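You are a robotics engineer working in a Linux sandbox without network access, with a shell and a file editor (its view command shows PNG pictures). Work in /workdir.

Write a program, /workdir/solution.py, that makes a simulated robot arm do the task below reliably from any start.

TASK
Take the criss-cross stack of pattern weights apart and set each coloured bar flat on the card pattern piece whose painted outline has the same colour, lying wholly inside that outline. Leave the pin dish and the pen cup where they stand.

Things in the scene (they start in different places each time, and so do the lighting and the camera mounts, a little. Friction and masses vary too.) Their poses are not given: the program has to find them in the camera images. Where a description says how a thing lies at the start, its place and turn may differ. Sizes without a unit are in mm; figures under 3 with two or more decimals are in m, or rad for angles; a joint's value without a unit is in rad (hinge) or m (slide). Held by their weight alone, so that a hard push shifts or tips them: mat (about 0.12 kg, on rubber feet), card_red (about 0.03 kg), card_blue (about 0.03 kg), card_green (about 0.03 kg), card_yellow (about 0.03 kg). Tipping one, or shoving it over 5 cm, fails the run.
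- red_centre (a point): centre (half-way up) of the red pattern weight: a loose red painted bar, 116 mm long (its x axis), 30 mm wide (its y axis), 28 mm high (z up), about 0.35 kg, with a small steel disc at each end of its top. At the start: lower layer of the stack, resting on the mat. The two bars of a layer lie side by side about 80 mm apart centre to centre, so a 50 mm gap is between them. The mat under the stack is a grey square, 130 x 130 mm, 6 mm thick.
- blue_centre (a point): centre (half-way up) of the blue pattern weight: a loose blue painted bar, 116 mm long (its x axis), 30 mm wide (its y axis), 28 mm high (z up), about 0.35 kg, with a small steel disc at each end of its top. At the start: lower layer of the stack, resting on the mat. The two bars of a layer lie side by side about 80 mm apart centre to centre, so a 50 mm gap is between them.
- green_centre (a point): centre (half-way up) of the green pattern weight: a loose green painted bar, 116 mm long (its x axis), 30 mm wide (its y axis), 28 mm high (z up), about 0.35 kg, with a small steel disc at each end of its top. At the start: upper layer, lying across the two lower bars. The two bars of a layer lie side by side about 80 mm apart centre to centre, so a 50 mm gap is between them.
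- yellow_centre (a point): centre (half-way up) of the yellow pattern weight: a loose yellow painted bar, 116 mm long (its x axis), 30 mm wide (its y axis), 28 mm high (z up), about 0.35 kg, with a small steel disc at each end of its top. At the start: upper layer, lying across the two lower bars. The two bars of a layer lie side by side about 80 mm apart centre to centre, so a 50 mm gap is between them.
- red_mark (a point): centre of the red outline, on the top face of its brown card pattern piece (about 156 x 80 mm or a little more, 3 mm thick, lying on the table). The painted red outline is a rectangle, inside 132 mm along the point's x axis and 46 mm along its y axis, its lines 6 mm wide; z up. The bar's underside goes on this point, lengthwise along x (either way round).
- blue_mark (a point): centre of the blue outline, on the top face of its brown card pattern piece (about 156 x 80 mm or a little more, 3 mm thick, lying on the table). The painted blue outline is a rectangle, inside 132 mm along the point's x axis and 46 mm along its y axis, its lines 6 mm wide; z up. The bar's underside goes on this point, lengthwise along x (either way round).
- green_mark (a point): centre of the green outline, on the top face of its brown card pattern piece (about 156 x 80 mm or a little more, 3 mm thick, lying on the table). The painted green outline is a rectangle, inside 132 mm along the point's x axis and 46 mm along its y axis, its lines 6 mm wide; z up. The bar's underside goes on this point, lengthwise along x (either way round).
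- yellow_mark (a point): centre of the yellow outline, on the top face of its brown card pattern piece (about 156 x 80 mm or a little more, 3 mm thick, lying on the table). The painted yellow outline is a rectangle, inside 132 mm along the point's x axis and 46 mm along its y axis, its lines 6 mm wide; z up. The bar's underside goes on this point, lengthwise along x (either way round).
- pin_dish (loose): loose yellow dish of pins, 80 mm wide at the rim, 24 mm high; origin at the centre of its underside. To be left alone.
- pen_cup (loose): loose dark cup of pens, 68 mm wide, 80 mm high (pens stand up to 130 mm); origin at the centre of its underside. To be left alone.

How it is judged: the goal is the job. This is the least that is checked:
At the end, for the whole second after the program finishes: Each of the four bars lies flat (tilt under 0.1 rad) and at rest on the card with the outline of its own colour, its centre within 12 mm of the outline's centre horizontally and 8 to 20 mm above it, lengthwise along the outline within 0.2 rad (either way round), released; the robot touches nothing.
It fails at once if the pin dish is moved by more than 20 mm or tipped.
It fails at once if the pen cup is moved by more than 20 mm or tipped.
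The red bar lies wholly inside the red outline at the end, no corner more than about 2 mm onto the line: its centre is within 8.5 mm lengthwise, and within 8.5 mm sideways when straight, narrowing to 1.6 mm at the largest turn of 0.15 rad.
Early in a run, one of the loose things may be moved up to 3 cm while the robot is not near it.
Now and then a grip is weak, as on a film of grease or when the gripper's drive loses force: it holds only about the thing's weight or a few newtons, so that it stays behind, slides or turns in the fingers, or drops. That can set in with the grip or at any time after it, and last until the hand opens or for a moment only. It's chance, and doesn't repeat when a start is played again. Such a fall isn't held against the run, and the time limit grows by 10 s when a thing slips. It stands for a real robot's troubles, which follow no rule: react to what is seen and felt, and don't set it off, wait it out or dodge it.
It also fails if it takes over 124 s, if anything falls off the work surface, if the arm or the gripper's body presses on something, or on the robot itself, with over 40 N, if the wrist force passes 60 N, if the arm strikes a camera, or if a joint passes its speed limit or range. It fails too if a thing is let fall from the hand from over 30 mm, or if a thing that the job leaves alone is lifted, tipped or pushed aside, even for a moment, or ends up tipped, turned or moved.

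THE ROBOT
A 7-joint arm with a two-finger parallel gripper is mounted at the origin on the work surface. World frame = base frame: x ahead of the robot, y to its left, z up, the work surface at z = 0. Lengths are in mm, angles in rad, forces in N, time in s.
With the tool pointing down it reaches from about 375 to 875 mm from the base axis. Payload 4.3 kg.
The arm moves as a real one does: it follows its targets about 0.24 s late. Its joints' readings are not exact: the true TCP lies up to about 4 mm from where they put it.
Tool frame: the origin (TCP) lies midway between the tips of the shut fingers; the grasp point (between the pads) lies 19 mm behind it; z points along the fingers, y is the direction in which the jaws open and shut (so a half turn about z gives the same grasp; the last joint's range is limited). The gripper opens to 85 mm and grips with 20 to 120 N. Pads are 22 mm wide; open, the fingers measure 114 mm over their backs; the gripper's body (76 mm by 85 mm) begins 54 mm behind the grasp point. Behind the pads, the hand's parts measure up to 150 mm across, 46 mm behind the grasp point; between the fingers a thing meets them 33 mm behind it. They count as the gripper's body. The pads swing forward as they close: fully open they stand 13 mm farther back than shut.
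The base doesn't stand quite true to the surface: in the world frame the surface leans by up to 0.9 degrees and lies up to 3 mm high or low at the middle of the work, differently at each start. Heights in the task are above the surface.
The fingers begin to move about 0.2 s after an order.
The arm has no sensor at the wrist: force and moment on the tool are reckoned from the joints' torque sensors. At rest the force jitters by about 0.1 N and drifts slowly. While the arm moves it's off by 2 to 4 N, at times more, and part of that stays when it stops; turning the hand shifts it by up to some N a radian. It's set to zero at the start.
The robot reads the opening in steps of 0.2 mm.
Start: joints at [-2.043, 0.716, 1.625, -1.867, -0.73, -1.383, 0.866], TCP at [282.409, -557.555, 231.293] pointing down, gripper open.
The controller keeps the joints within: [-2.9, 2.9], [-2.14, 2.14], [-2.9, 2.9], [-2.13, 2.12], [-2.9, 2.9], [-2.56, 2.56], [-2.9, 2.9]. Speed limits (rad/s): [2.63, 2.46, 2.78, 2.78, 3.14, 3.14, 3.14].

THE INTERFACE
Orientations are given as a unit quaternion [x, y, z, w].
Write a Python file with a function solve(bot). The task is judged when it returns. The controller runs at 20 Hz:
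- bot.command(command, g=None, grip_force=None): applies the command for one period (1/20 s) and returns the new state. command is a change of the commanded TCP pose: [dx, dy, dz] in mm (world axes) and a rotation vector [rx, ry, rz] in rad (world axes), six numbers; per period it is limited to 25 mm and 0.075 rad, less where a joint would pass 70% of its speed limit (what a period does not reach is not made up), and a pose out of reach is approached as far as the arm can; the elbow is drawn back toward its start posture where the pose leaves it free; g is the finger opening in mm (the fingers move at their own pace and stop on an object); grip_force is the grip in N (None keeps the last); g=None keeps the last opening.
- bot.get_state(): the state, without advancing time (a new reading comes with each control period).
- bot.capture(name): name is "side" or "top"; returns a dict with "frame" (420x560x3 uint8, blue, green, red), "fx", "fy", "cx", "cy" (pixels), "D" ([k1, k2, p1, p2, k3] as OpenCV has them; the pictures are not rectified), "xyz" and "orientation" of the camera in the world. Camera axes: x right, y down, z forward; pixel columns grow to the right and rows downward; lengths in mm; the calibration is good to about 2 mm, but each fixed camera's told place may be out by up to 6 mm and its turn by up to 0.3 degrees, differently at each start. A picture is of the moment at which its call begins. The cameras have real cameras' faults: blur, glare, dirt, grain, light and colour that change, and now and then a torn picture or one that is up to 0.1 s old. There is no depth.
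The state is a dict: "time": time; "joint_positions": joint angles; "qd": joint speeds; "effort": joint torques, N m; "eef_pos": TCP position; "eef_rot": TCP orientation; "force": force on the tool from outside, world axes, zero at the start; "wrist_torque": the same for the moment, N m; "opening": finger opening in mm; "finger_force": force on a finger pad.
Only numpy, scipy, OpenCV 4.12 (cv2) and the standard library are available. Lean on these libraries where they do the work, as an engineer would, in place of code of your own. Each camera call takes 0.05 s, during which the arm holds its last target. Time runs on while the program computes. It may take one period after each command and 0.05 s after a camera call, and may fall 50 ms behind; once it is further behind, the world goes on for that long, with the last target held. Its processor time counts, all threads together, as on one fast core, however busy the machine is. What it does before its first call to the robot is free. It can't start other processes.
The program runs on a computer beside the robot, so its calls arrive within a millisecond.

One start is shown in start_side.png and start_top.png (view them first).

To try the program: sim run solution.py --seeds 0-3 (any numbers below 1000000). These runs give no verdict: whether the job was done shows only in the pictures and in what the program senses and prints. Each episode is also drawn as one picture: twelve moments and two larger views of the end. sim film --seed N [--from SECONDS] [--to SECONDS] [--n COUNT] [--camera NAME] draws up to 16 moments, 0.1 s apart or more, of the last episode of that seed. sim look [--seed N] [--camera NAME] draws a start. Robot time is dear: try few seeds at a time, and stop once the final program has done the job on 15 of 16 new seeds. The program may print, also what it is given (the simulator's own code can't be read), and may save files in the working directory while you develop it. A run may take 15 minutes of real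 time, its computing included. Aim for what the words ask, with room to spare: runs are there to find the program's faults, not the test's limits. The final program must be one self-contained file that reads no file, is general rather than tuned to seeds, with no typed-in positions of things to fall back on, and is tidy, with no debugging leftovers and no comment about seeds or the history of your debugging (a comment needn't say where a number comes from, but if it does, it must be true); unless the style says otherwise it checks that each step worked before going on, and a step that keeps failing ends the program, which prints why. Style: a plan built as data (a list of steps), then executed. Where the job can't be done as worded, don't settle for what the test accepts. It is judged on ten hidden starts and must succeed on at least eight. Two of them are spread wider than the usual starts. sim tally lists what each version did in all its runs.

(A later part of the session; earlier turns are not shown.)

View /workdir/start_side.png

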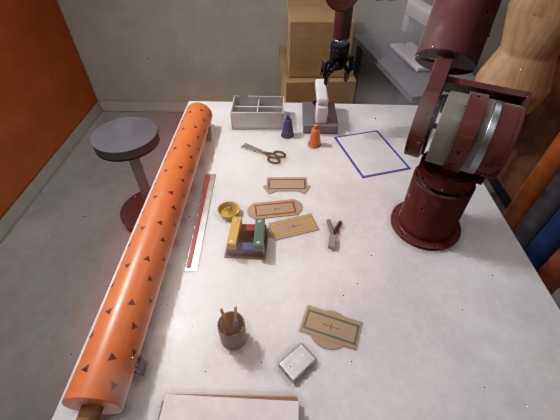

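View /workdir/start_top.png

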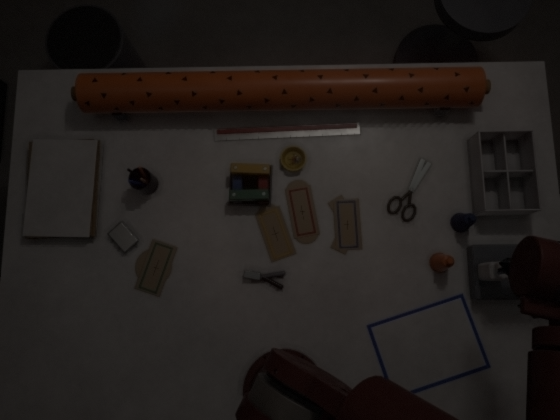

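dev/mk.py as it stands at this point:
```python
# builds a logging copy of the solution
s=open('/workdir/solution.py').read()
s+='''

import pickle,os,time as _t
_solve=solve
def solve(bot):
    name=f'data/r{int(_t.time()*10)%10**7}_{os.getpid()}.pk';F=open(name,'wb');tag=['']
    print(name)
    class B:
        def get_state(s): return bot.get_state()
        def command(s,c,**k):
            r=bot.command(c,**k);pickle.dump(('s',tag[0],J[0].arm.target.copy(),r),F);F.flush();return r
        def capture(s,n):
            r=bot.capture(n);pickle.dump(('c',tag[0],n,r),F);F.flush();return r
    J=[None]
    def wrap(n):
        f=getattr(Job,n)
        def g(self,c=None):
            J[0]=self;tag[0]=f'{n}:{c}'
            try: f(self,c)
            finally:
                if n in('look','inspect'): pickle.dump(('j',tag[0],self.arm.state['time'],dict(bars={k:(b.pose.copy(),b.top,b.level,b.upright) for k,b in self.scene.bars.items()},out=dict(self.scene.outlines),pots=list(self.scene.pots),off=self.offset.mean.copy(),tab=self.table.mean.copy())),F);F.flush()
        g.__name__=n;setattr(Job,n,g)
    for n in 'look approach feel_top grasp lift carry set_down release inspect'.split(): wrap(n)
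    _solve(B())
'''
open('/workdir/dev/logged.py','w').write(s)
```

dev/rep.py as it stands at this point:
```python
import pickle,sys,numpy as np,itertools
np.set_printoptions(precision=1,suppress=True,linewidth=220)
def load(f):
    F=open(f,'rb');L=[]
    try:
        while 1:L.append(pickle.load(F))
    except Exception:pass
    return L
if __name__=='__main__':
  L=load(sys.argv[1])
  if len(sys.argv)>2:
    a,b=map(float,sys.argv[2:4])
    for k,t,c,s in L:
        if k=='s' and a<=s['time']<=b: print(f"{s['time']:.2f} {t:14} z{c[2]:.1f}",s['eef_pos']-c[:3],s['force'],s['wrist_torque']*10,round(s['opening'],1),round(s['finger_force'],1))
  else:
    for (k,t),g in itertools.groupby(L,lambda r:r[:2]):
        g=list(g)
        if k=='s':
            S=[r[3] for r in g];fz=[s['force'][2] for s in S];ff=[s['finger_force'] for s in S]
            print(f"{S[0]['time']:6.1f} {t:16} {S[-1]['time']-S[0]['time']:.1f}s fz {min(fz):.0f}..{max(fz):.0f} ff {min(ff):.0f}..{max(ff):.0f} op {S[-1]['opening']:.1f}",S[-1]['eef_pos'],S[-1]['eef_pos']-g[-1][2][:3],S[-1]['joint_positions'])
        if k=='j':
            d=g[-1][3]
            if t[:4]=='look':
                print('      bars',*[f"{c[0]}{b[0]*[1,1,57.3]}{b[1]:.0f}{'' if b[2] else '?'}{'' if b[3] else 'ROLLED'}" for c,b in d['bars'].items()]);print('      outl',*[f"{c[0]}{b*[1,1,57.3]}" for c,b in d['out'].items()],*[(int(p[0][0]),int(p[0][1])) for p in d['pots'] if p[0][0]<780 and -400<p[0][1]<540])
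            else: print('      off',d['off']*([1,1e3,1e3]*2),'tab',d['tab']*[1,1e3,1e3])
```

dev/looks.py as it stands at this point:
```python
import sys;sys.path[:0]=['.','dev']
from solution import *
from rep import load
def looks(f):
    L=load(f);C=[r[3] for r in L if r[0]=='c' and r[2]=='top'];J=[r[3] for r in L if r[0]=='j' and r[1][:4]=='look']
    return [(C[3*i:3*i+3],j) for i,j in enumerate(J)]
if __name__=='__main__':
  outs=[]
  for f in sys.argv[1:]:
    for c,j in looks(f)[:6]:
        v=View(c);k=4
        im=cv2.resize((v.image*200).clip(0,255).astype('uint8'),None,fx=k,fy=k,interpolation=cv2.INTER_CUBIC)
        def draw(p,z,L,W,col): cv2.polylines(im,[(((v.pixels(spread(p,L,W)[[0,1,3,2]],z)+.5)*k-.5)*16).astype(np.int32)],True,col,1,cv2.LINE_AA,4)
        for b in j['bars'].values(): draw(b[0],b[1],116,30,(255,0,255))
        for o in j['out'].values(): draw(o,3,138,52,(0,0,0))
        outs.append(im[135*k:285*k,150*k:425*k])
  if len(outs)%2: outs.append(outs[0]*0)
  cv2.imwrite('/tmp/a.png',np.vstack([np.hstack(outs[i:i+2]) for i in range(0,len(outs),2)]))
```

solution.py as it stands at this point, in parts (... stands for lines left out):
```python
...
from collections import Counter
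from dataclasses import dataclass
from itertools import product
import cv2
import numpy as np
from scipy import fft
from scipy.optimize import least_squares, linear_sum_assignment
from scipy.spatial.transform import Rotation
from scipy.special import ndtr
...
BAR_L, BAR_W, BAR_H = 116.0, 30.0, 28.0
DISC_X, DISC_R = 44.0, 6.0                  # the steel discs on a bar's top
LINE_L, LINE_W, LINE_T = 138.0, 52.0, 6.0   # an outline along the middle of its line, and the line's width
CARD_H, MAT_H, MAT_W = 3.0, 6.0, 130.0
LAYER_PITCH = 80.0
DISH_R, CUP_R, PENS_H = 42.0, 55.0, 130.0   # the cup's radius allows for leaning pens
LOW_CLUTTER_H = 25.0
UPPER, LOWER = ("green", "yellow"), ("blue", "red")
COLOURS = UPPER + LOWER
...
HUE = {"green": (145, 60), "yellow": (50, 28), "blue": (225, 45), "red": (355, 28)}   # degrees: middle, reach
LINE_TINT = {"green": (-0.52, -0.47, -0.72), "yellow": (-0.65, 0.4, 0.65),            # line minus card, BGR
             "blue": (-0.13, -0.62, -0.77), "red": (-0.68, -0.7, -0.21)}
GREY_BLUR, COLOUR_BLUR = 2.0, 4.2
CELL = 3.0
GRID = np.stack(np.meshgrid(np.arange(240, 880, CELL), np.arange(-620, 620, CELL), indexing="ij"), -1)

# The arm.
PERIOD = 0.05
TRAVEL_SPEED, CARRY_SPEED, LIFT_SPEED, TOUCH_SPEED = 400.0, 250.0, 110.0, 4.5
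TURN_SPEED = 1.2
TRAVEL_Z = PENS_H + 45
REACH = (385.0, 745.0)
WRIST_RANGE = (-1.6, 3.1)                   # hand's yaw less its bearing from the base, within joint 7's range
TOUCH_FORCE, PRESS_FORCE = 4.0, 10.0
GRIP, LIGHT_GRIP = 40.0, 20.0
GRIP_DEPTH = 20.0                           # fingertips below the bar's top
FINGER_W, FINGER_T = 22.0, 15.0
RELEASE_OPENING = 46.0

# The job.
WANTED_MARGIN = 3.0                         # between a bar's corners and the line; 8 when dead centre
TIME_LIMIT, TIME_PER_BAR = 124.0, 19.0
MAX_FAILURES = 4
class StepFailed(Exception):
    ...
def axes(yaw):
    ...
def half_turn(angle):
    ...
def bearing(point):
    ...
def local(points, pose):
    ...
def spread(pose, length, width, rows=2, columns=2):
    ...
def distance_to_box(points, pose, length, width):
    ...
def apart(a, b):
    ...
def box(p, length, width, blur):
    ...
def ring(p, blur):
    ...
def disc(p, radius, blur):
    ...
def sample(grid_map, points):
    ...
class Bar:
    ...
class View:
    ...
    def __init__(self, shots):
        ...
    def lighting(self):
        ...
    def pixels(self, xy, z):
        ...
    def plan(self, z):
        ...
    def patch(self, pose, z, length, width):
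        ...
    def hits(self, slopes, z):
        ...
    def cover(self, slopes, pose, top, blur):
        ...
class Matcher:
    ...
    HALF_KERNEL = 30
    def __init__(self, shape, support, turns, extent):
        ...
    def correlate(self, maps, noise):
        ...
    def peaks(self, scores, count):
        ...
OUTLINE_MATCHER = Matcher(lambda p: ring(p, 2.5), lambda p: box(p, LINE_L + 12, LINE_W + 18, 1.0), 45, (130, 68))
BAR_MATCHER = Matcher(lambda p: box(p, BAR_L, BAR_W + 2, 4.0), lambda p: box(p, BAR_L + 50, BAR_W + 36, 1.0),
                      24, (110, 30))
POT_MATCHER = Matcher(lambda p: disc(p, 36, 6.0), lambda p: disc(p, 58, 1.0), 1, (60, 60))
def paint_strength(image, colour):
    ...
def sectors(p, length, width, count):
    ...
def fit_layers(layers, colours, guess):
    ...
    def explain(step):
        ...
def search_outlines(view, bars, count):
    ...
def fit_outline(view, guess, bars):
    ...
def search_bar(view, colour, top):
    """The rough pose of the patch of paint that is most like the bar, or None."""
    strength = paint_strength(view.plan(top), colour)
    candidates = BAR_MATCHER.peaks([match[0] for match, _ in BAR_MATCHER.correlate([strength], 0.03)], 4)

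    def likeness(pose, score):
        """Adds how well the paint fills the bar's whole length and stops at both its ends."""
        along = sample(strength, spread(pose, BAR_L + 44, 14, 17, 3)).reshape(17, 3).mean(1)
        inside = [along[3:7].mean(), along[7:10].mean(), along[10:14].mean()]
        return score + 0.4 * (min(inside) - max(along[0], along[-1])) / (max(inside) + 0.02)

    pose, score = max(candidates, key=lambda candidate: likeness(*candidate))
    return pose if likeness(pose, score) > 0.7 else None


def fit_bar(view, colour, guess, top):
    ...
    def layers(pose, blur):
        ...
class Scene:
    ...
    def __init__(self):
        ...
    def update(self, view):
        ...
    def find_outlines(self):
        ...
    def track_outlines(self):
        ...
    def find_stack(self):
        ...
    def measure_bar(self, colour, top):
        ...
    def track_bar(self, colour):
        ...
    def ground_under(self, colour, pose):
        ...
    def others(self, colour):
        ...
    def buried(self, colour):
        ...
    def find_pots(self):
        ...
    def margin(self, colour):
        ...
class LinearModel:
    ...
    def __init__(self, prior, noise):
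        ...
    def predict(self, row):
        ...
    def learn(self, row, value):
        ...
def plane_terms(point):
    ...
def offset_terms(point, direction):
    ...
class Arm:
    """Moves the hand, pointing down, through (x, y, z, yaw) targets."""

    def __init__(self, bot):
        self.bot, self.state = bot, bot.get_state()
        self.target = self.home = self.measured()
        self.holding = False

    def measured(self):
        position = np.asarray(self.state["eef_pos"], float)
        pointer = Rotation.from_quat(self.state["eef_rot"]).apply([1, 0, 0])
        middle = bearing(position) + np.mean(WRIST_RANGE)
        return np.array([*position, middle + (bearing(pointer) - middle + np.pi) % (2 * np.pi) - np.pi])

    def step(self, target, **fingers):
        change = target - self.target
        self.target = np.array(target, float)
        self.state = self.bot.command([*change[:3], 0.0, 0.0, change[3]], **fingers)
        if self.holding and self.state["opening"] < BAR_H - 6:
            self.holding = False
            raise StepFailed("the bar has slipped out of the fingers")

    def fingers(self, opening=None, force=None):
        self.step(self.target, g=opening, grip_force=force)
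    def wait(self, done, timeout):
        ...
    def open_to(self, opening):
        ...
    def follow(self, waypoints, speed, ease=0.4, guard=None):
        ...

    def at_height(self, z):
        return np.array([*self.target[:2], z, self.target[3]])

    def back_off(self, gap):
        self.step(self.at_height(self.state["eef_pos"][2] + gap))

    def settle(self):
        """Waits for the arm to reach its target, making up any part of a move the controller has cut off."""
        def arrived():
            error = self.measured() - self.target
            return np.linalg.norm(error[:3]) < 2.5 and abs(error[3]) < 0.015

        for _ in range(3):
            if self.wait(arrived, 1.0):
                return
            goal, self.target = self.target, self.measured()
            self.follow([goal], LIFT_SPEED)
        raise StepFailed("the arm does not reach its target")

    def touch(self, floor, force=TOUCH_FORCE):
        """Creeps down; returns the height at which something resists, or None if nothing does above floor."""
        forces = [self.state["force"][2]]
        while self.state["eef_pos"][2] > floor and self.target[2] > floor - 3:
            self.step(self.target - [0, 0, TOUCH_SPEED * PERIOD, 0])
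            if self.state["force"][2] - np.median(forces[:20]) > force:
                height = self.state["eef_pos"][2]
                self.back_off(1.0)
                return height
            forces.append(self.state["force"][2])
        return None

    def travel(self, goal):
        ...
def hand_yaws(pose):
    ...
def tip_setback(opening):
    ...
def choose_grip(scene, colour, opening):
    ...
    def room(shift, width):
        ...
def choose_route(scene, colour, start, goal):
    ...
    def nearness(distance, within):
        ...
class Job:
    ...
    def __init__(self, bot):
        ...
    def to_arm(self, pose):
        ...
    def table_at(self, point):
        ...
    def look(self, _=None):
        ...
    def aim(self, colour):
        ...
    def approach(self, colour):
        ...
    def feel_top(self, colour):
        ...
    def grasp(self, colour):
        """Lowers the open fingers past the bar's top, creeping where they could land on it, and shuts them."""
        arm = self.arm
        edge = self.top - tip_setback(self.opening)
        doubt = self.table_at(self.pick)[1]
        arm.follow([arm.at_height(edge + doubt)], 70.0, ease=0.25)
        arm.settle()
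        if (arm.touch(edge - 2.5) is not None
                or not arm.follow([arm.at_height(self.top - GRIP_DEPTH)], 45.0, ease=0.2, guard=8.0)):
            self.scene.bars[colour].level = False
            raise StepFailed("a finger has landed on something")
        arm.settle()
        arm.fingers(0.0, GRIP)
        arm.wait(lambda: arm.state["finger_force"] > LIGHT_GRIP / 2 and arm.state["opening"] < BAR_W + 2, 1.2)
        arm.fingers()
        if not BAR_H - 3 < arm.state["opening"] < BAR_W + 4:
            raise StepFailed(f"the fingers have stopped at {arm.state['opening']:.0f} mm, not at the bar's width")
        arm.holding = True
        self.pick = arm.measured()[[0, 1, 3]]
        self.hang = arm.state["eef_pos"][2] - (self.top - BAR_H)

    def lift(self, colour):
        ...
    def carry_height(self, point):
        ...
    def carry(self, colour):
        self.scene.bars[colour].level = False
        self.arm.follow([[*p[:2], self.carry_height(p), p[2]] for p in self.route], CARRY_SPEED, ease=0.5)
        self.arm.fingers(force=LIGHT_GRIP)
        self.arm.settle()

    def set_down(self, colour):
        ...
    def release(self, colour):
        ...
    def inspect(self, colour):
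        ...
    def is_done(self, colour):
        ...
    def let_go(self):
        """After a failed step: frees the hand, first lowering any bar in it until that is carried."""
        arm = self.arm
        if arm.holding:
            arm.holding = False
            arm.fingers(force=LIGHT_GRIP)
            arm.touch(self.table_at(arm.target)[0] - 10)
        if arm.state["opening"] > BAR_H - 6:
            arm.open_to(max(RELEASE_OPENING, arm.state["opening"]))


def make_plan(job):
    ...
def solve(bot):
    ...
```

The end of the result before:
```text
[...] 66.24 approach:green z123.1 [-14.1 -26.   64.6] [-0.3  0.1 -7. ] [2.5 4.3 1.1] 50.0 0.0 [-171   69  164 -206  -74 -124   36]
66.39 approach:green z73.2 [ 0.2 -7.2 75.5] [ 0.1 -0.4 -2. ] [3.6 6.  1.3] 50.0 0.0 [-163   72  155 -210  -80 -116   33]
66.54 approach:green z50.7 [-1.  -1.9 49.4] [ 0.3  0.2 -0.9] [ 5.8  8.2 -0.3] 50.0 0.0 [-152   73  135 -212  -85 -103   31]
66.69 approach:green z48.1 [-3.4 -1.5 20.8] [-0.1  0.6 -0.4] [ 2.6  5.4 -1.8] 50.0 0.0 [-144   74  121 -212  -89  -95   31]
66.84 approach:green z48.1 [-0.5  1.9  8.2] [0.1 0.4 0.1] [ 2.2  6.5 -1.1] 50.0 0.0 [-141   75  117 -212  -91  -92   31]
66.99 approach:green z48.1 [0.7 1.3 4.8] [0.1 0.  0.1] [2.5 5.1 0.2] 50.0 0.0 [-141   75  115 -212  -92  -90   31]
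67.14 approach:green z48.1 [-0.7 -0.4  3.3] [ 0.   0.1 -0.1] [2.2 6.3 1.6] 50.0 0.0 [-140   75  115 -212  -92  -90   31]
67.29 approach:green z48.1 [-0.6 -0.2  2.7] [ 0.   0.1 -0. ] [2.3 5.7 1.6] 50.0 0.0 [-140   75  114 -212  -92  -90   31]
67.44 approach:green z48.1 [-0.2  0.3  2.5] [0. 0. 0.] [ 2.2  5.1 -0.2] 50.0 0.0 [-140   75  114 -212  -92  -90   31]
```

```bash
cd /workdir; python3 - <<'E'
s=open('solution.py').read()
def R(a,b):
    global s
    assert s.count(a)==1,(s.count(a),a)
    s=s.replace(a,b)
R('''    candidates = BAR_MATCHER.peaks([match[0] for match, _ in BAR_MATCHER.correlate([strength], 0.03)], 4)
''','''    strength /= np.percentile(strength, 99.7) + 0.01       # a bar covers a little more than 0.3 % of GRID
    candidates = BAR_MATCHER.peaks([match[0] for match, _ in BAR_MATCHER.correlate([strength], 0.13)], 4)
''')
R("/ (max(inside) + 0.02)","/ max(*inside, 0.6)")
R("GRIP, LIGHT_GRIP = 40.0, 20.0","GRIP = 28.0")
R("arm.state[\"finger_force\"] > LIGHT_GRIP / 2","arm.state[\"finger_force\"] > GRIP / 3")
R("        self.arm.fingers(force=LIGHT_GRIP)\n","")
R("            arm.fingers(force=LIGHT_GRIP)\n","")
R('''    def step(self, target, **fingers):
        change = target - self.target
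        self.target = np.array(target, float)
        self.state = self.bot.command([*change[:3], 0.0, 0.0, change[3]], **fingers)
''','''    def error(self):
        """The move and the rotation vector from where the hand is to its target."""
        turn = Rotation.from_euler("xyz", [np.pi, 0, self.target[3]]) * Rotation.from_quat(self.state["eef_rot"]).inv()
        return np.array([*(self.target[:3] - self.state["eef_pos"]), *turn.as_rotvec()])

    def step(self, target, trim=0.0, **fingers):
        """One period. The controller drops parts of fast moves; trim is the share of the error to make up."""
        change = target - self.target
        command = np.array([*change[:3], 0.0, 0.0, change[3]]) + trim * self.error()
        self.target = np.array(target, float)
        self.state = self.bot.command(command, **fingers)
''')
i=s.index('    def settle(self)');j=s.index('    def touch(self')
s=s[:i]+'''    def settle(self):
        """Waits for the arm to reach its target."""
        for tick in range(round(4.0 / PERIOD)):
            error = self.error()
            if np.linalg.norm(error[:3]) < 2.5 and np.linalg.norm(error[3:]) < 0.015:
                return
            self.step(self.target, trim=TRIM if tick * PERIOD > 0.5 else 0.0)
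        raise StepFailed("the arm does not reach its target")

'''+s[j:]
R("self.step(self.target - [0, 0, TOUCH_SPEED * PERIOD, 0])","self.step(self.target - [0, 0, TOUCH_SPEED * PERIOD, 0], trim=TRIM * np.array([1, 1, 0, 1, 1, 1]))")
R("TURN_SPEED = 1.2\n","TURN_SPEED = 1.2\nTRIM = 0.07\n")
i=s.index('    def measured(self)');j=s.index('    def error(self')
R('''        self.target = self.home = self.measured()
        self.holding = False
''','''        self.target = self.home = self.measured()
        self.holding = False
''')
open('solution.py','w').write(s)
E
python3 dev/mk.py; cat dev/logged.py > dev/creep.py; cat >> dev/creep.py <<'E'

def _solve(bot):
    job=Job(bot);job.look();n=[0];st=job.arm.step
    def step(*a,**k):
        st(*a,**k);n[0]+=1
        if n[0]%25==0 and job.arm.state['time']<20: pickle.dump((job.arm.state['time'],bot.capture('top')),G)
    G=open(f'data/d{os.getpid()}.pk','wb');job.arm.step=step
    for c in COLOURS:
        for tries in range(3):
            try:
                for f in [Job.approach]+([Job.feel_top] if not job.felt or not job.scene.bars[c].level else [])+[Job.grasp,Job.lift,Job.carry,Job.set_down,Job.release,Job.look]: f(job,c)
            except StepFailed as e: print(c,e);job.let_go();job.look();continue
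            try: job.inspect(c)
            except StepFailed as e: pass
            break
    while job.arm.state['time']<112:
        job.arm.wait(lambda:False,4);job.look()
E
rm data/r*.tmp 2>/dev/null; mkdir -p data/old; mv data/r*.pk data/old; sim run dev/creep.py --seeds 1-2; for f in data/r*.pk; do echo $f; python3 dev/rep.py $f | grep -E "bars|outl|off|set_down|grasp|look.*0.0s" | cut -c1-150; done
```

```text
seed 1: ran (117.35 s, 7.85 s of it while the program computed)
  peaks (forces smoothed over 0.04 s; joint_speed as a share of its limit): {'wrist_N': 27.91, 'joint_speed': 0.67}
  printed:
    data/r2190005_12803.pk
     21.8 s  green bar laid, -7.2 mm inside its line
     37.4 s  yellow bar laid, -284.0 mm inside its line
     56.3 s  blue bar laid, 6.2 mm inside its line
    red the bar has slipped out of the fingers
     82.3 s  red bar laid, 6.3 mm inside its line
seed 2: ran (117.19 s, 5.79 s of it while the program computed)
  peaks (forces smoothed over 0.04 s; joint_speed as a share of its limit): {'wrist_N': 34.74, 'joint_speed': 0.6}
  printed:
    data/r2190006_12805.pk
    green the bar has slipped out of the fingers
    green the bar has slipped out of the fingers
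     50.1 s  green bar laid, 4.9 mm inside its line
     67.4 s  yellow bar laid, -188.2 mm inside its line
     86.4 s  blue bar laid, 3.3 mm inside its line
    101.5 s  red bar laid, 2.7 mm inside its line
seed 1 drawn, picture: /workdir/pics/film_14_1.png
seed 2 drawn, picture: /workdir/pics/film_14_2.png
2 run
data/r2190005_12803.pk
   0.9 look:None        0.0s fz -0..-0 ff 0..0 op 85.3 [ 282.2 -557.5  231.2] [-0.  -0.1  0.3] [-2.   0.7  1.6 -1.9 -0.7 -1.4  0.9]
      bars g[556.2 -63.3 -76.4]62 y[634.2 -51.6 -78.2]62 b[604.  -96.5  12.7]34 r[586.4 -18.4  12.7]34
      outl g[ 465.7 -338.4   -1.9] y[ 548.6 -179.9  -10.7] b[506.  120.2   1.7] r[522.  247.3  -4.3] (651, 151) (600, 388) (513, 436)
   8.3 grasp:green      0.3s fz -0..1 ff 0..0 op 64.1 [555.2 -64.7  64.5] [-1.  -1.4  7.6] [-0.8  0.6  1.  -2.1 -0.8 -0.8  2.1]
   8.7 grasp:green      1.2s fz -1..2 ff 0..0 op 64.1 [556.2 -63.3  53.6] [0.1 0.  1.4] [-0.7  0.7  1.  -2.1 -0.8 -0.8  2.1]
  10.0 grasp:green      1.2s fz -2..2 ff 0..0 op 64.1 [555.6 -63.2  40.2] [-0.5  0.1  0.7] [-0.7  0.7  0.9 -2.1 -0.8 -0.8  2.1]
  11.3 grasp:green      0.3s fz -0..18 ff 0..28 op 29.6 [556.4 -63.3  40. ] [ 0.2 -0.   0.5] [-0.7  0.7  0.9 -2.1 -0.8 -0.7  2.1]
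  14.6 set_down:green   0.6s fz -5..-3 ff 28..28 op 29.3 [ 466.9 -342.1   78.2] [ 1.2 -3.7 14.8] [-1.1  0.6  0.8 -2.  -0.6 -0.8  0.1]
  15.2 set_down:green   1.2s fz -6..-3 ff 28..28 op 29.3 [ 466.  -338.5   18.3] [ 0.3 -0.1  2.1] [-1.   0.7  0.7 -2.  -0.7 -0.7  0.1]
  16.5 set_down:green   1.2s fz -5..-3 ff 28..28 op 29.3 [ 465.7 -338.4   12. ] [-0.   0.   1.4] [-1.   0.7  0.7 -2.  -0.7 -0.7  0.1]
  17.8 set_down:green   0.4s fz -4..18 ff 28..30 op 29.3 [ 465.7 -338.5    9.9] [-0.  -0.1 -1.1] [-1.   0.7  0.7 -2.  -0.7 -0.6  0.2]
  21.8 look:green       0.0s fz 1..1 ff 0..0 op 45.9 [ 281.9 -557.5  231.3] [-0.4 -0.1  0.4] [-1.7  0.5  1.  -1.8 -0.5 -1.2  0.5]
      bars g[ 477.9 -325.4   -0.1]31 y[634.1 -51.7 -78.4]62 b[604.  -96.5  12.7]34 r[586.4 -18.4  12.7]34
      outl g[ 465.7 -338.4   -1.9] y[ 548.6 -179.9  -10.7] b[506.  120.2   1.7] r[513.1 228.7  -4.3] (651, 151) (600, 388) (513, 436)
      off [ -1.1   0.2   0.6 -11.2   1.2   4.9] tab [-2.2 -0.8 -1.5]
  24.7 grasp:yellow     3.5s fz -1..23 ff 0..28 op 29.3 [632.9 -64.8  40. ] [-0.1 -1.7  0.1] [-0.8  0.9  1.2 -1.9 -1.  -1.1  2.2]
  30.8 set_down:yellow  2.3s fz -6..26 ff 28..31 op 29.3 [ 547.3 -192.    10.1] [-0.1  0.  -1.1] [-1.1  0.9  1.1 -2.1 -1.1 -0.9  0.9]
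  37.4 look:yellow      0.0s fz -0..-0 ff 0..0 op 45.9 [ 281.9 -557.2  231.1] [-0.4  0.2  0.2] [-1.9  0.6  1.4 -1.8 -0.6 -1.3  0.7]
      bars g[ 481.4 -325.1   -0.7]31 y[498.4 118.8  -2.8]53?ROLLED b[603.2 -99.1  15.6]34 r[585.6 -15.7  14.2]34
      outl g[ 465.7 -338.4   -1.9] y[ 548.6 -179.9  -10.7] b[506.  120.2   1.7] r[513.1 228.7  -4.3] (651, 151) (600, 388) (513, 436)
      off [ -1.1   0.2   0.6 -11.2   1.2   4.9] tab [-1.9  0.5 -1.8]
  40.2 grasp:blue       3.1s fz -2..22 ff 0..30 op 29.6 [ 602.8 -110.6   12.8] [0.7 0.1 0.4] [-1.   1.   1.4 -2.1 -1.2 -1.2  0.6]
  48.4 set_down:blue    2.7s fz -6..30 ff 28..31 op 29.3 [505.  109.6  10.5] [ 0.1  0.  -1.1] [ 0.1  0.7  0.2 -2.  -0.4 -0.5  0.6]
  56.3 look:blue        0.0s fz 0..0 ff 0..0 op 45.9 [ 281.8 -557.5  229.9] [-0.5 -0.1 -1. ] [-1.7  0.5  1.  -1.7 -0.4 -1.1  0.5]
      bars g[ 486.5 -324.8   -1. ]31 y[ 536.  -179.5  -10.6]31? b[507.7 119.7   1.4]31 r[585.7 -15.7  14.2]34
      outl g[ 465.7 -338.4   -1.9] y[ 548.6 -179.9  -10.7] b[506.  120.2   1.7] r[513.1 228.7  -4.3] (651, 151) (600, 388) (513, 436)
      off [ -3.    2.7  -3.9 -10.8   1.8   5.6] tab [-1.4 -1.4  0.6]
  59.3 grasp:red        2.8s fz -1..26 ff 0..29 op 29.6 [583.2 -26.4  11.8] [ 0.4  0.2 -0.7] [-0.8  0.9  1.1 -2.1 -1.1 -0.9  0.7]
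  66.4 look:None        0.0s fz 0..0 ff 0..0 op 0.0 [ 282.5 -557.5  230.1] [ 0.3 -0.1 -0.9] [-1.9  0.6  1.3 -1.8 -0.6 -1.2  0.7]
      bars g[ 490.3 -324.7   -1.4]31 y[ 533.7 -179.3  -10.5]31? b[509.7 119.9   1.5]31 r[584.2 -12.3  13.1]34
      outl g[ 465.7 -338.4   -1.9] y[ 548.6 -179.9  -10.7] b[506.  120.2   1.7] r[513.1 228.7  -4.3] (651, 151) (600, 388) (513, 436)
  69.3 grasp:red        2.8s fz -2..24 ff 0..29 op 29.3 [581.4 -22.8  11.9] [ 0.2  0.2 -0.7] [-0.8  0.9  1.2 -2.1 -1.1 -0.9  0.8]
  74.9 set_down:red     2.2s fz -4..28 ff 28..32 op 29.3 [509.4 218.9   9.1] [ 0.3 -0.2 -1.1] [ 0.2  0.7  0.4 -2.  -0.5 -0.5  1. ]
  82.3 look:red         0.0s fz -0..-0 ff 0..0 op 45.9 [ 282.5 -557.6  230. ] [ 0.3 -0.2 -0.9] [-1.7  0.5  1.  -1.8 -0.5 -1.2  0.6]
      bars g[ 496.9 -325.2   -2.9]31 y[ 529.5 -178.8  -10.5]31? b[512.5 119.9   1.6]31 r[514.6 229.1  -3.2]31
      outl g[ 465.7 -338.4   -1.9] y[ 548.6 -179.9  -10.7] b[506.  120.2   1.7] r[513.1 228.7  -4.3] (651, 151) (600, 388) (513, 436)
      off [ -3.7   2.9  -6.3 -11.    1.8   5. ] tab [-1.4 -1.4  0.7]
  87.2 look:None        0.0s fz -2..-2 ff 0..0 op 45.9 [ 282.4 -557.6  229.9] [ 0.1 -0.2 -1. ] [-2.   0.6  1.5 -1.9 -0.7 -1.3  0.8]
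      bars g[ 497.7 -325.1   -3. ]31 y[ 528.5 -178.7  -10.6]31? b[512.8 119.9   1.6]31 r[515.  229.1  -3.2]31
      outl g[ 465.7 -338.4   -1.9] y[ 548.6 -179.9  -10.7] b[506.  120.2   1.7] r[513.1 228.7  -4.3] (651, 151) (600, 388) (513, 436)
  92.0 look:None        0.0s fz 0..0 ff 0..0 op 45.9 [ 282.4 -557.6  229.8] [ 0.1 -0.2 -1.1] [-2.   0.7  1.6 -1.9 -0.7 -1.4  0.8]
      bars g[ 498.5 -325.3   -3.2]31 y[ 527.5 -178.5  -10.7]31? b[514.3 119.8   1.7]31 r[515.3 229.1  -3.1]31
      outl g[ 465.7 -338.4   -1.9] y[ 548.6 -179.9  -10.7] b[506.  120.2   1.7] r[513.1 228.7  -4.3] (651, 151) (600, 388) (513, 436)
  96.8 look:None        0.0s fz -0..-0 ff 0..0 op 45.9 [ 282.4 -557.6  229.8] [ 0.1 -0.2 -1.1] [-2.   0.7  1.6 -1.9 -0.7 -1.4  0.9]
      bars g[ 499.2 -325.7   -3.7]31 y[ 526.4 -178.3  -10.9]31? b[514.6 119.9   1.8]31 r[515.7 229.1  -3.1]31
      outl g[ 465.7 -338.4   -1.9] y[ 548.6 -179.9  -10.7] b[506.  120.2   1.7] r[513.1 228.7  -4.3] (651, 151) (600, 388) (513, 436)
 101.6 look:None        0.0s fz -0..-0 ff 0..0 op 45.9 [ 282.4 -557.6  229.8] [ 0.1 -0.2 -1.1] [-2.   0.7  1.6 -1.9 -0.7 -1.4  0.9]
      bars g[ 499.6 -325.8   -3.7]31 y[ 525.2 -178.   -11.1]31? b[515.7 120.    1.6]31 r[515.7 229.   -3.1]31
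      outl g[ 465.7 -338.4   -1.9] y[ 548.6 -179.9  -10.7] b[506.  120.2   1.7] r[513.1 228.7  -4.3] (651, 151) (600, 388) (513, 436)
 106.4 look:None        0.0s fz -1..-1 ff 0..0 op 45.9 [ 282.5 -557.7  229.8] [ 0.2 -0.3 -1.1] [-2.   0.7  1.6 -1.9 -0.7 -1.4  0.9]
      bars g[ 500.1 -325.8   -3.8]31 y[ 523.9 -177.8  -11.1]31? b[517.3 119.9   1.5]31 r[516.3 229.   -3.1]31
      outl g[ 465.7 -338.4   -1.9] y[ 548.6 -179.9  -10.7] b[506.  120.2   1.7] r[513.1 228.7  -4.3] (651, 151) (600, 388) (513, 436)
 111.2 look:None        0.0s fz -0..-0 ff 0..0 op 45.9 [ 281.8 -557.6  229.5] [-0.4 -0.2 -1.4] [-2.   0.7  1.6 -1.9 -0.7 -1.4  0.9]
      bars g[ 500.4 -325.9   -4. ]31 y[ 522.7 -177.7  -11.1]31? b[518.8 120.    1.4]31 r[516.5 229.   -3.1]31
      outl g[ 465.7 -338.4   -1.9] y[ 548.6 -179.9  -10.7] b[506.  120.2   1.7] r[513.1 228.7  -4.3] (651, 151) (600, 388) (513, 436)
 116.0 look:None        0.0s fz -0..-0 ff 0..0 op 45.9 [ 282.4 -557.9  230.1] [ 0.2 -0.5 -0.8] [-2.   0.7  1.6 -1.9 -0.7 -1.4  0.9]
      bars g[ 500.8 -325.9   -3.9]31 y[ 521.1 -177.4  -11.1]31? b[520.  119.9   1.5]31 r[516.9 229.   -3. ]31
      outl g[ 465.7 -338.4   -1.9] y[ 548.6 -179.9  -10.7] b[506.  120.2   1.7] r[513.1 228.7  -4.3] (651, 151) (600, 388) (513, 436)
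data/r2190006_12805.pk
   0.7 look:None        0.0s fz 0..0 ff 0..0 op 85.3 [ 282.2 -557.5  231.2] [-0.  -0.1  0.3] [-2.   0.7  1.6 -1.9 -0.7 -1.4  0.9]
      bars g[ 460.9 -152.9   67.9]62 y[ 533.  -183.4   66.7]62 b[ 481.5 -205.   -22.7]34 r[ 512.4 -131.2  -22.7]34
      outl g[586.4 234.2   6.3] y[546.4  94.5 -14.2] b[398.2 314.3 -16. ] r[598.4 -57.4 -20.3] (675, 22) (612, 421)
   9.7 grasp:green      0.1s fz 1..1 ff 0..0 op 64.1 [ 459.3 -152.8   63.6] [-1.6  0.1  3.1] [-0.5  0.5  0.3 -2.1 -0.3 -0.5 -1.1]
   9.8 grasp:green      1.2s fz -1..1 ff 0..0 op 64.1 [ 460.9 -152.9   53.4] [ 0.  -0.1  1. ] [-0.5  0.6  0.3 -2.1 -0.3 -0.5 -1.1]
  11.2 grasp:green      1.2s fz -0..1 ff 0..0 op 64.1 [ 461.3 -153.    46.5] [ 0.4 -0.1  7.6] [-0.4  0.6  0.3 -2.1 -0.3 -0.5 -1.1]
  12.4 grasp:green      0.6s fz -1..16 ff 0..29 op 29.3 [ 460.9 -153.    38.3] [ 0.  -0.2  0.2] [-0.4  0.6  0.3 -2.1 -0.3 -0.5 -1.1]
  13.7 look:None        0.0s fz -1..-1 ff 0..0 op 7.4 [ 463.  -152.7   72.7] [  2.1   0.2 -15.2] [-0.5  0.5  0.3 -2.1 -0.3 -0.5 -1.1]
  18.0 look:None        0.0s fz -0..-0 ff 0..0 op 0.0 [ 280.3 -557.2  231.2] [-2.   0.2  0.3] [-1.6  0.5  0.9 -1.7 -0.4 -1.1  0.5]
      bars g[ 468.6 -151.1   67.3]62 y[ 533.5 -182.9   66.7]62 b[ 481.5 -205.   -22.7]34 r[ 512.4 -131.2  -22.7]34
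      outl g[595.9 261.7   6.3] y[546.4  94.5 -14.2] b[398.2 314.3 -16. ] r[598.4 -57.4 -20.3] (675, 19) (612, 421)
  21.4 grasp:green      3.5s fz -1..19 ff 0..27 op 29.8 [ 468.6 -151.4   37.8] [-0.  -0.3 -0.7] [-0.5  0.6  0.3 -2.1 -0.4 -0.5 -1. ]
  30.2 look:None        0.0s fz 0..0 ff 0..0 op 0.0 [ 279.9 -556.4  229.1] [-2.4  1.  -1.8] [-1.7  0.5  0.9 -1.7 -0.4 -1.1  0.5]
      bars g[ 479.7 -156.2   63.7]62 y[ 533.5 -183.1   66.9]62 b[ 481.5 -205.   -22.7]34 r[ 512.4 -131.2  -22.7]34
      outl g[595.9 261.7   6.3] y[546.4  94.5 -14.2] b[398.2 314.3 -16. ] r[598.4 -57.4 -20.3] (675, 19) (612, 421)
  34.0 grasp:green      3.0s fz -2..21 ff 0..29 op 29.6 [ 480.1 -156.2   38.1] [ 0.4  0.  -0.4] [-0.5  0.6  0.4 -2.1 -0.5 -0.5 -0.9]
  41.4 set_down:green   3.4s fz -6..14 ff 28..30 op 29.6 [596.  261.5  11.1] [ 0.2 -0.1 -1.1] [-0.2  0.9  1.  -1.9 -1.  -1.   1.2]
  50.1 look:green       0.0s fz -1..-1 ff 0..0 op 45.9 [ 282.5 -557.6  230.7] [ 0.2 -0.2 -0.2] [-2.   0.6  1.4 -1.8 -0.6 -1.3  0.7]
      bars g[595.  264.    5.7]31 y[ 533.  -183.2   66.8]62 b[ 481.5 -205.   -22.7]34 r[ 512.4 -131.2  -22.7]34
      outl g[595.9 261.7   6.3] y[546.4  94.5 -14.2] b[398.2 314.3 -16. ] r[598.4 -57.4 -20.3] (675, 19) (612, 421)
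      off [-0.6 -0.2 -0.7 -2.  -0.4 -1.8] tab [-1.8  3.4  8.2]
  53.3 grasp:yellow     3.8s fz -2..18 ff 0..30 op 29.3 [ 532.5 -185.    40.1] [-0.  -0.1  1.6] [-1.   0.7  1.  -2.1 -0.9 -0.8 -0.6]
  59.9 set_down:yellow  2.8s fz -5..5 ff 28..29 op 29.3 [545.9  92.5  12. ] [ 0.1  0.2 -1.2] [-0.   0.7  0.4 -2.  -0.5 -0.5  0.9]
  67.4 look:yellow      0.0s fz -1..-1 ff 0..0 op 45.9 [ 282.6 -557.2  232.6] [0.3 0.2 1.7] [-1.7  0.5  1.  -1.8 -0.5 -1.2  0.5]
      bars g[591.9 264.1   5.9]31 y[398.3 306.9 -16.7]53?ROLLED b[ 479.6 -205.   -28.7]34 r[ 514.1 -130.4  -20.5]34
      outl g[595.9 261.7   6.3] y[546.4  94.5 -14.2] b[398.2 314.3 -16. ] r[598.4 -57.4 -20.3] (675, 19) (612, 421)
      off [-0.6 -0.2 -0.7 -2.  -0.4 -1.8] tab [-1.6  3.5  8.3]
  70.0 grasp:blue       3.5s fz -1..23 ff 0..29 op 29.3 [ 479.  -206.7   11.4] [-0.2 -0.1  1. ] [-0.7  0.7  0.5 -2.1 -0.6 -0.5  0.8]
  77.5 set_down:blue    3.2s fz -6..33 ff 28..32 op 29.3 [397.4 311.8  13.3] [-0.  0. -1.] [ 0.7  0.7  0.1 -2.  -0.1 -0.5  1.1]
  86.4 look:blue        0.0s fz -0..-0 ff 0..0 op 45.9 [ 282.2 -557.5  231.9] [-0.1 -0.1  1. ] [-1.7  0.5  1.  -1.7 -0.4 -1.2  0.5]
      bars g[588.1 263.8   5.7]31 y[554.   94.8 -13.5]31? b[401.1 317.6 -15.3]31 r[ 514.  -130.4  -20.5]34
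      outl g[595.9 261.7   6.3] y[546.4  94.5 -14.2] b[398.2 314.3 -16. ] r[598.4 -57.4 -20.3] (675, 19) (609, 421)
      off [-4.   1.3 -2.2 -3.8  4.  -0.5] tab [-1.7  1.   9.6]
  89.1 grasp:red        3.3s fz -2..15 ff 0..29 op 29.3 [ 510.4 -134.3   11.7] [ 0.1 -0.   0.7] [-0.6  0.7  0.5 -2.1 -0.7 -0.5  0.8]
  94.4 set_down:red     2.6s fz -6..20 ff 28..31 op 29.3 [595.1 -61.    9. ] [ 0.6 -0.  -1. ] [-0.5  0.8  0.7 -2.  -0.8 -0.7  1. ]
 101.5 look:red         0.0s fz -1..-1 ff 0..0 op 45.9 [ 282.2 -557.6  231.8] [-0.  -0.2  0.9] [-1.8  0.5  1.2 -1.8 -0.5 -1.2  0.6]
      bars g[583.9 263.5   5.3]31 y[557.   95.  -13.9]31? b[403.5 317.  -15.1]31 r[602.8 -60.4 -20.8]31
      outl g[595.9 261.7   6.3] y[546.4  94.5 -14.2] b[398.2 314.3 -16. ] r[598.4 -57.4 -20.3] (675, 19) (612, 421)
      off [-2.5  1.8 -3.  -3.3  5.1 -2.1] tab [-1.8  0.4  9.9]
 106.3 look:None        0.0s fz -0..-0 ff 0..0 op 45.9 [ 282.  -557.6  231.6] [-0.2 -0.3  0.7] [-2.   0.7  1.5 -1.9 -0.7 -1.3  0.8]
      bars g[582.9 263.6   5.5]31 y[558.1  94.8 -14. ]31? b[404.4 316.8 -15. ]31 r[603.5 -60.5 -20.9]31
      outl g[595.9 261.7   6.3] y[546.4  94.5 -14.2] b[398.2 314.3 -16. ] r[598.4 -57.4 -20.3] (675, 19) (612, 421)
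 111.1 look:None        0.0s fz -0..-0 ff 0..0 op 45.9 [ 282.1 -557.6  231.6] [-0.2 -0.2  0.7] [-2.   0.7  1.6 -1.9 -0.7 -1.4  0.8]
      bars g[581.6 263.3   5.4]31 y[559.2  94.7 -14. ]31? b[405.2 316.7 -15.2]31 r[603.9 -60.6 -21. ]31
      outl g[595.9 261.7   6.3] y[546.4  94.5 -14.2] b[398.2 314.3 -16. ] r[598.4 -57.4 -20.3] (675, 19) (612, 421)
 115.9 look:None        0.0s fz -0..-0 ff 0..0 op 45.9 [ 282.  -557.6  231.5] [-0.2 -0.2  0.6] [-2.   0.7  1.6 -1.9 -0.7 -1.4  0.9]
      bars g[580.3 263.5   5.4]31 y[560.4  94.5 -14.1]31? b[406.4 316.6 -14.9]31 r[604.7 -60.8 -21. ]31
      outl g[595.9 261.7   6.3] y[546.4  94.5 -14.2] b[398.2 314.3 -16. ] r[598.4 -57.4 -20.3] (675, 22) (612, 421)
```

```bash
cd /workdir; python3 - <<'E'
import sys,glob,pickle;sys.path[:0]=['dev','.']
from rep import *
import itertools
for f in sorted(glob.glob('data/old/r*')+glob.glob('data/r*.pk')):
    L=[r for r in load(f) if r[0]=='s']
    for k,g in itertools.groupby(L,lambda r:r[1].split(':')[0] in('lift','carry','set_down')):
        g=list(g)
        if k:
            S=[r[3] for r in g];ff=np.array([s['finger_force'] for s in S])
            print(f[-9:],f"{S[0]['time']:.1f}",g[0][1],ff[:22:1] if len(ff)<40 else (ff[:14:2],ff[14:-6].min().round(1),ff[14:-6].max().round(1)),'dz',round(S[-1]['eef_pos'][2]-S[0]['eef_pos'][2]), [round(s['force'][2]) for s in S[:6]])
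from solution import *
from looks import looks
for f,n in (('data/r2190005_12803.pk',2),('data/r2190006_12805.pk',4)):
    v=View(looks(f)[n][0]);st=paint_strength(v.plan(31),'yellow');p=np.percentile(st,99.7);st/=p+.01
    print(p)
    for pose,sc in BAR_MATCHER.peaks([m[0] for m,_ in BAR_MATCHER.correlate([st],.13)],4): print(pose,round(sc,2),sample(st, spread(pose, BAR_L + 44, 14, 17, 3)).reshape(17, 3).mean(1))
for f in glob.glob('data/d*.pk'):
    for t,c in load(f): print(f,round(t,1),[(int(p[0]),int(p[1])) for p,s in search_outlines(View([c]),[],4) if s>.6])
E
```

```text
8_9618.pk 11.3 lift:green (array([40.2, 40.2, 38.5, 39.6, 39.6, 39.6, 39.6]), np.float64(39.6), np.float64(39.7)) dz -30 [25, 25, 25, 25, 9, -5]
8_9618.pk 26.7 lift:green (array([39.3, 39.3, 38.5, 39.9, 39.9, 39.9, 39.9]), np.float64(45.0), np.float64(45.1)) dz 3 [36, 36, 36, 36, 11, -6]
8_9618.pk 40.4 lift:yellow [38.  41.1 41.2 40.4 39.8 38.8 36.7 33.4 28.7 28.8 34.   0. ] dz 20 [19, 5, 5, -1, -3, -2]
8_9618.pk 55.1 lift:yellow (array([38.8, 38.8, 38.1, 39.9, 39.9, 39.9, 39.9]), np.float64(39.8), np.float64(39.9)) dz -30 [24, 24, 24, 24, 16, -6]
8_9618.pk 71.8 lift:green (array([39.1, 39.1, 39.1, 39.9, 39.9, 39.9, 39.9]), np.float64(39.9), np.float64(39.9)) dz 0 [38, 38, 38, 37, 3, -6]
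8_9618.pk 107.1 lift:green (array([39. , 39. , 38.8, 39.9, 39.9, 39.9, 39.9]), np.float64(39.9), np.float64(39.9)) dz 0 [37, 37, 37, 37, 9, -5]
5_9621.pk 12.9 lift:green (array([41.6, 41.6, 39.8, 39.9, 39.9, 39.9, 39.9]), np.float64(39.9), np.float64(39.9)) dz -27 [23, 23, 23, 22, -4, -4]
5_9621.pk 33.9 lift:green (array([39.1, 39.1, 37.8, 39.7, 39.8, 39.8, 39.8]), np.float64(39.8), np.float64(39.8)) dz 0 [33, 33, 33, 33, 20, -5]
5_9621.pk 49.8 lift:green (array([38.1, 38.1, 38.4, 39.3, 39.3, 39.3, 39.3]), np.float64(39.3), np.float64(39.4)) dz 0 [33, 33, 33, 33, 6, -5]
5_9621.pk 65.5 lift:green (array([38.3, 38.3, 38.6, 39.4, 39.4, 39.4, 39.4]), np.float64(39.4), np.float64(39.5)) dz 0 [34, 34, 34, 33, 4, -6]
_12803.pk 11.7 lift:green (array([27.5, 27.5, 26.9, 27.8, 27.8, 27.8, 27.8]), np.float64(27.8), np.float64(27.9)) dz -30 [18, 18, 18, 18, 6, -5]
_12803.pk 28.3 lift:yellow (array([27.3, 27.4, 27.9, 28. , 28. , 28. , 28. ]), np.float64(28.0), np.float64(28.1)) dz -30 [4, 4, 3, -4, -4, -6]
_12803.pk 43.4 lift:blue (array([29.6, 29.6, 28.9, 27.9, 27.9, 27.9, 27.9]), np.float64(27.9), np.float64(27.9)) dz -2 [22, 22, 22, 22, 16, -6]
_12803.pk 62.1 lift:red [28.9 28.9 29.8 29.8 19.  16.7 15.8 14.2 11.9  8.1  0.   0. ] dz 28 [21, 21, 1, 1, -1, -2]
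_12803.pk 72.1 lift:red (array([29.5, 29.5, 28.3, 27.9, 27.9, 27.9, 27.9]), np.float64(27.9), np.float64(27.9)) dz -3 [20, 20, 20, 20, 11, -2]
_12805.pk 13.1 lift:green [29.1 29.1 28.2 28.1 27.8 27.9 27.9 27.8 27.8 27.8  0.   0. ] dz 29 [13, 13, 4, 3, -3, -4]
_12805.pk 24.9 lift:green [27.1 27.1 32.  32.  31.6 30.6 28.5 27.8 27.8 27.7  0.   0. ] dz 29 [19, 19, 0, 0, -3, -5]
_12805.pk 37.1 lift:green (array([29.3, 29.3, 27.3, 27.8, 27.8, 27.8, 27.8]), np.float64(27.8), np.float64(27.9)) dz -27 [21, 21, 21, 20, 1, -4]
_12805.pk 57.1 lift:yellow (array([29.7, 29.7, 28.2, 28. , 28. , 28.1, 28.1]), np.float64(28.0), np.float64(28.1)) dz -28 [16, 16, 16, 16, 4, -4]
_12805.pk 73.6 lift:blue (array([29. , 29. , 27.7, 28. , 28.1, 28.1, 28.1]), np.float64(28.1), np.float64(28.1)) dz 2 [22, 22, 22, 22, -2, -4]
_12805.pk 92.5 lift:red (array([28. , 27.9, 27.9, 27.9, 27.9, 27.9, 27.9]), np.float64(27.9), np.float64(27.9)) dz -3 [4, 4, 4, 4, -5, -6]
0.44749856
[498. 118.   0.] 0.67 [0.1 0.  0.  0.3 0.4 0.3 0.3 0.3 0.3 0.3 0.3 0.3 0.3 0.2 0.1 0.  0. ]
[507.  223.   -0.1] 0.56 [0.4 0.1 0.2 0.4 0.4 0.4 0.3 0.4 0.4 0.3 0.4 0.4 0.3 0.3 0.2 0.  0.3]
[ 495.  -332.     0.8] 0.54 [0.  0.  0.  0.3 0.3 0.3 0.4 0.3 0.3 0.3 0.3 0.3 0.3 0.2 0.  0.  0. ]
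[ 597.  -188.     0.9] 0.52 [0.  0.  0.  0.  0.3 0.7 0.6 0.4 0.4 0.5 0.7 0.6 0.2 0.  0.  0.  0. ]
0.48526266
[ 537.  -188.     1.2] 0.86 [0.  0.  0.5 0.6 0.7 0.9 0.9 0.9 0.9 0.9 0.9 0.9 0.7 0.6 0.5 0.  0. ]
[393.  310.   -0.3] 0.61 [0.  0.  0.1 0.3 0.3 0.3 0.3 0.3 0.3 0.3 0.3 0.3 0.3 0.3 0.2 0.  0. ]
[591.  -56.   -0.4] 0.61 [0.3 0.  0.2 0.4 0.3 0.3 0.3 0.3 0.4 0.3 0.3 0.3 0.3 0.3 0.2 0.  0.3]
[684.    7.    0.9] 0.52 [0.3 0.  0.1 0.1 0.1 0.6 1.  1.  1.  1.  1.1 1.2 0.8 0.1 0.  0.  0. ]
data/d12803.pk 2.1 [(522, 247), (507, 121), (549, -179)]
data/d12803.pk 3.4 [(522, 247)]
data/d12803.pk 4.7 [(513, 229)]
data/d12803.pk 6.0 [(513, 229)]
data/d12803.pk 7.3 [(513, 229)]
data/d12803.pk 8.6 [(513, 229)]
data/d12803.pk 9.9 [(513, 229)]
data/d12803.pk 11.2 [(513, 229)]
data/d12803.pk 12.5 [(513, 229), (504, 121)]
data/d12803.pk 13.8 [(513, 229), (507, 121)]
data/d12803.pk 15.1 [(513, 229), (507, 121), (549, -179)]
data/d12803.pk 16.4 [(513, 229), (507, 121), (549, -179)]
data/d12803.pk 17.7 [(513, 229), (507, 121), (549, -179)]
data/d12803.pk 19.0 [(513, 229), (507, 121), (549, -179)]
data/d12805.pk 1.9 [(597, -56), (399, 313), (597, 262), (546, 94)]
data/d12805.pk 3.2 [(399, 313), (597, 262), (546, 94)]
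data/d12805.pk 4.5 [(399, 313), (597, 262), (546, 94)]
data/d12805.pk 5.8 [(399, 313), (597, 262), (546, 94)]
data/d12805.pk 7.2 [(399, 313), (597, 262), (546, 94)]
data/d12805.pk 8.4 [(399, 313), (597, 262)]
data/d12805.pk 9.8 [(399, 313), (597, 262), (546, 94)]
data/d12805.pk 11.1 [(399, 313), (597, 262)]
data/d12805.pk 12.3 [(399, 313), (597, 262)]
data/d12805.pk 13.7 [(399, 313), (597, 262), (546, 94)]
data/d12805.pk 15.0 [(597, -56), (399, 313), (597, 262), (546, 94)]
data/d12805.pk 16.3 [(597, -56), (399, 313), (597, 262), (546, 94)]
data/d12805.pk 18.1 [(597, -56), (399, 313), (597, 262), (546, 94)]
data/d12805.pk 19.4 [(597, -56), (399, 313), (597, 262), (546, 94)]
```

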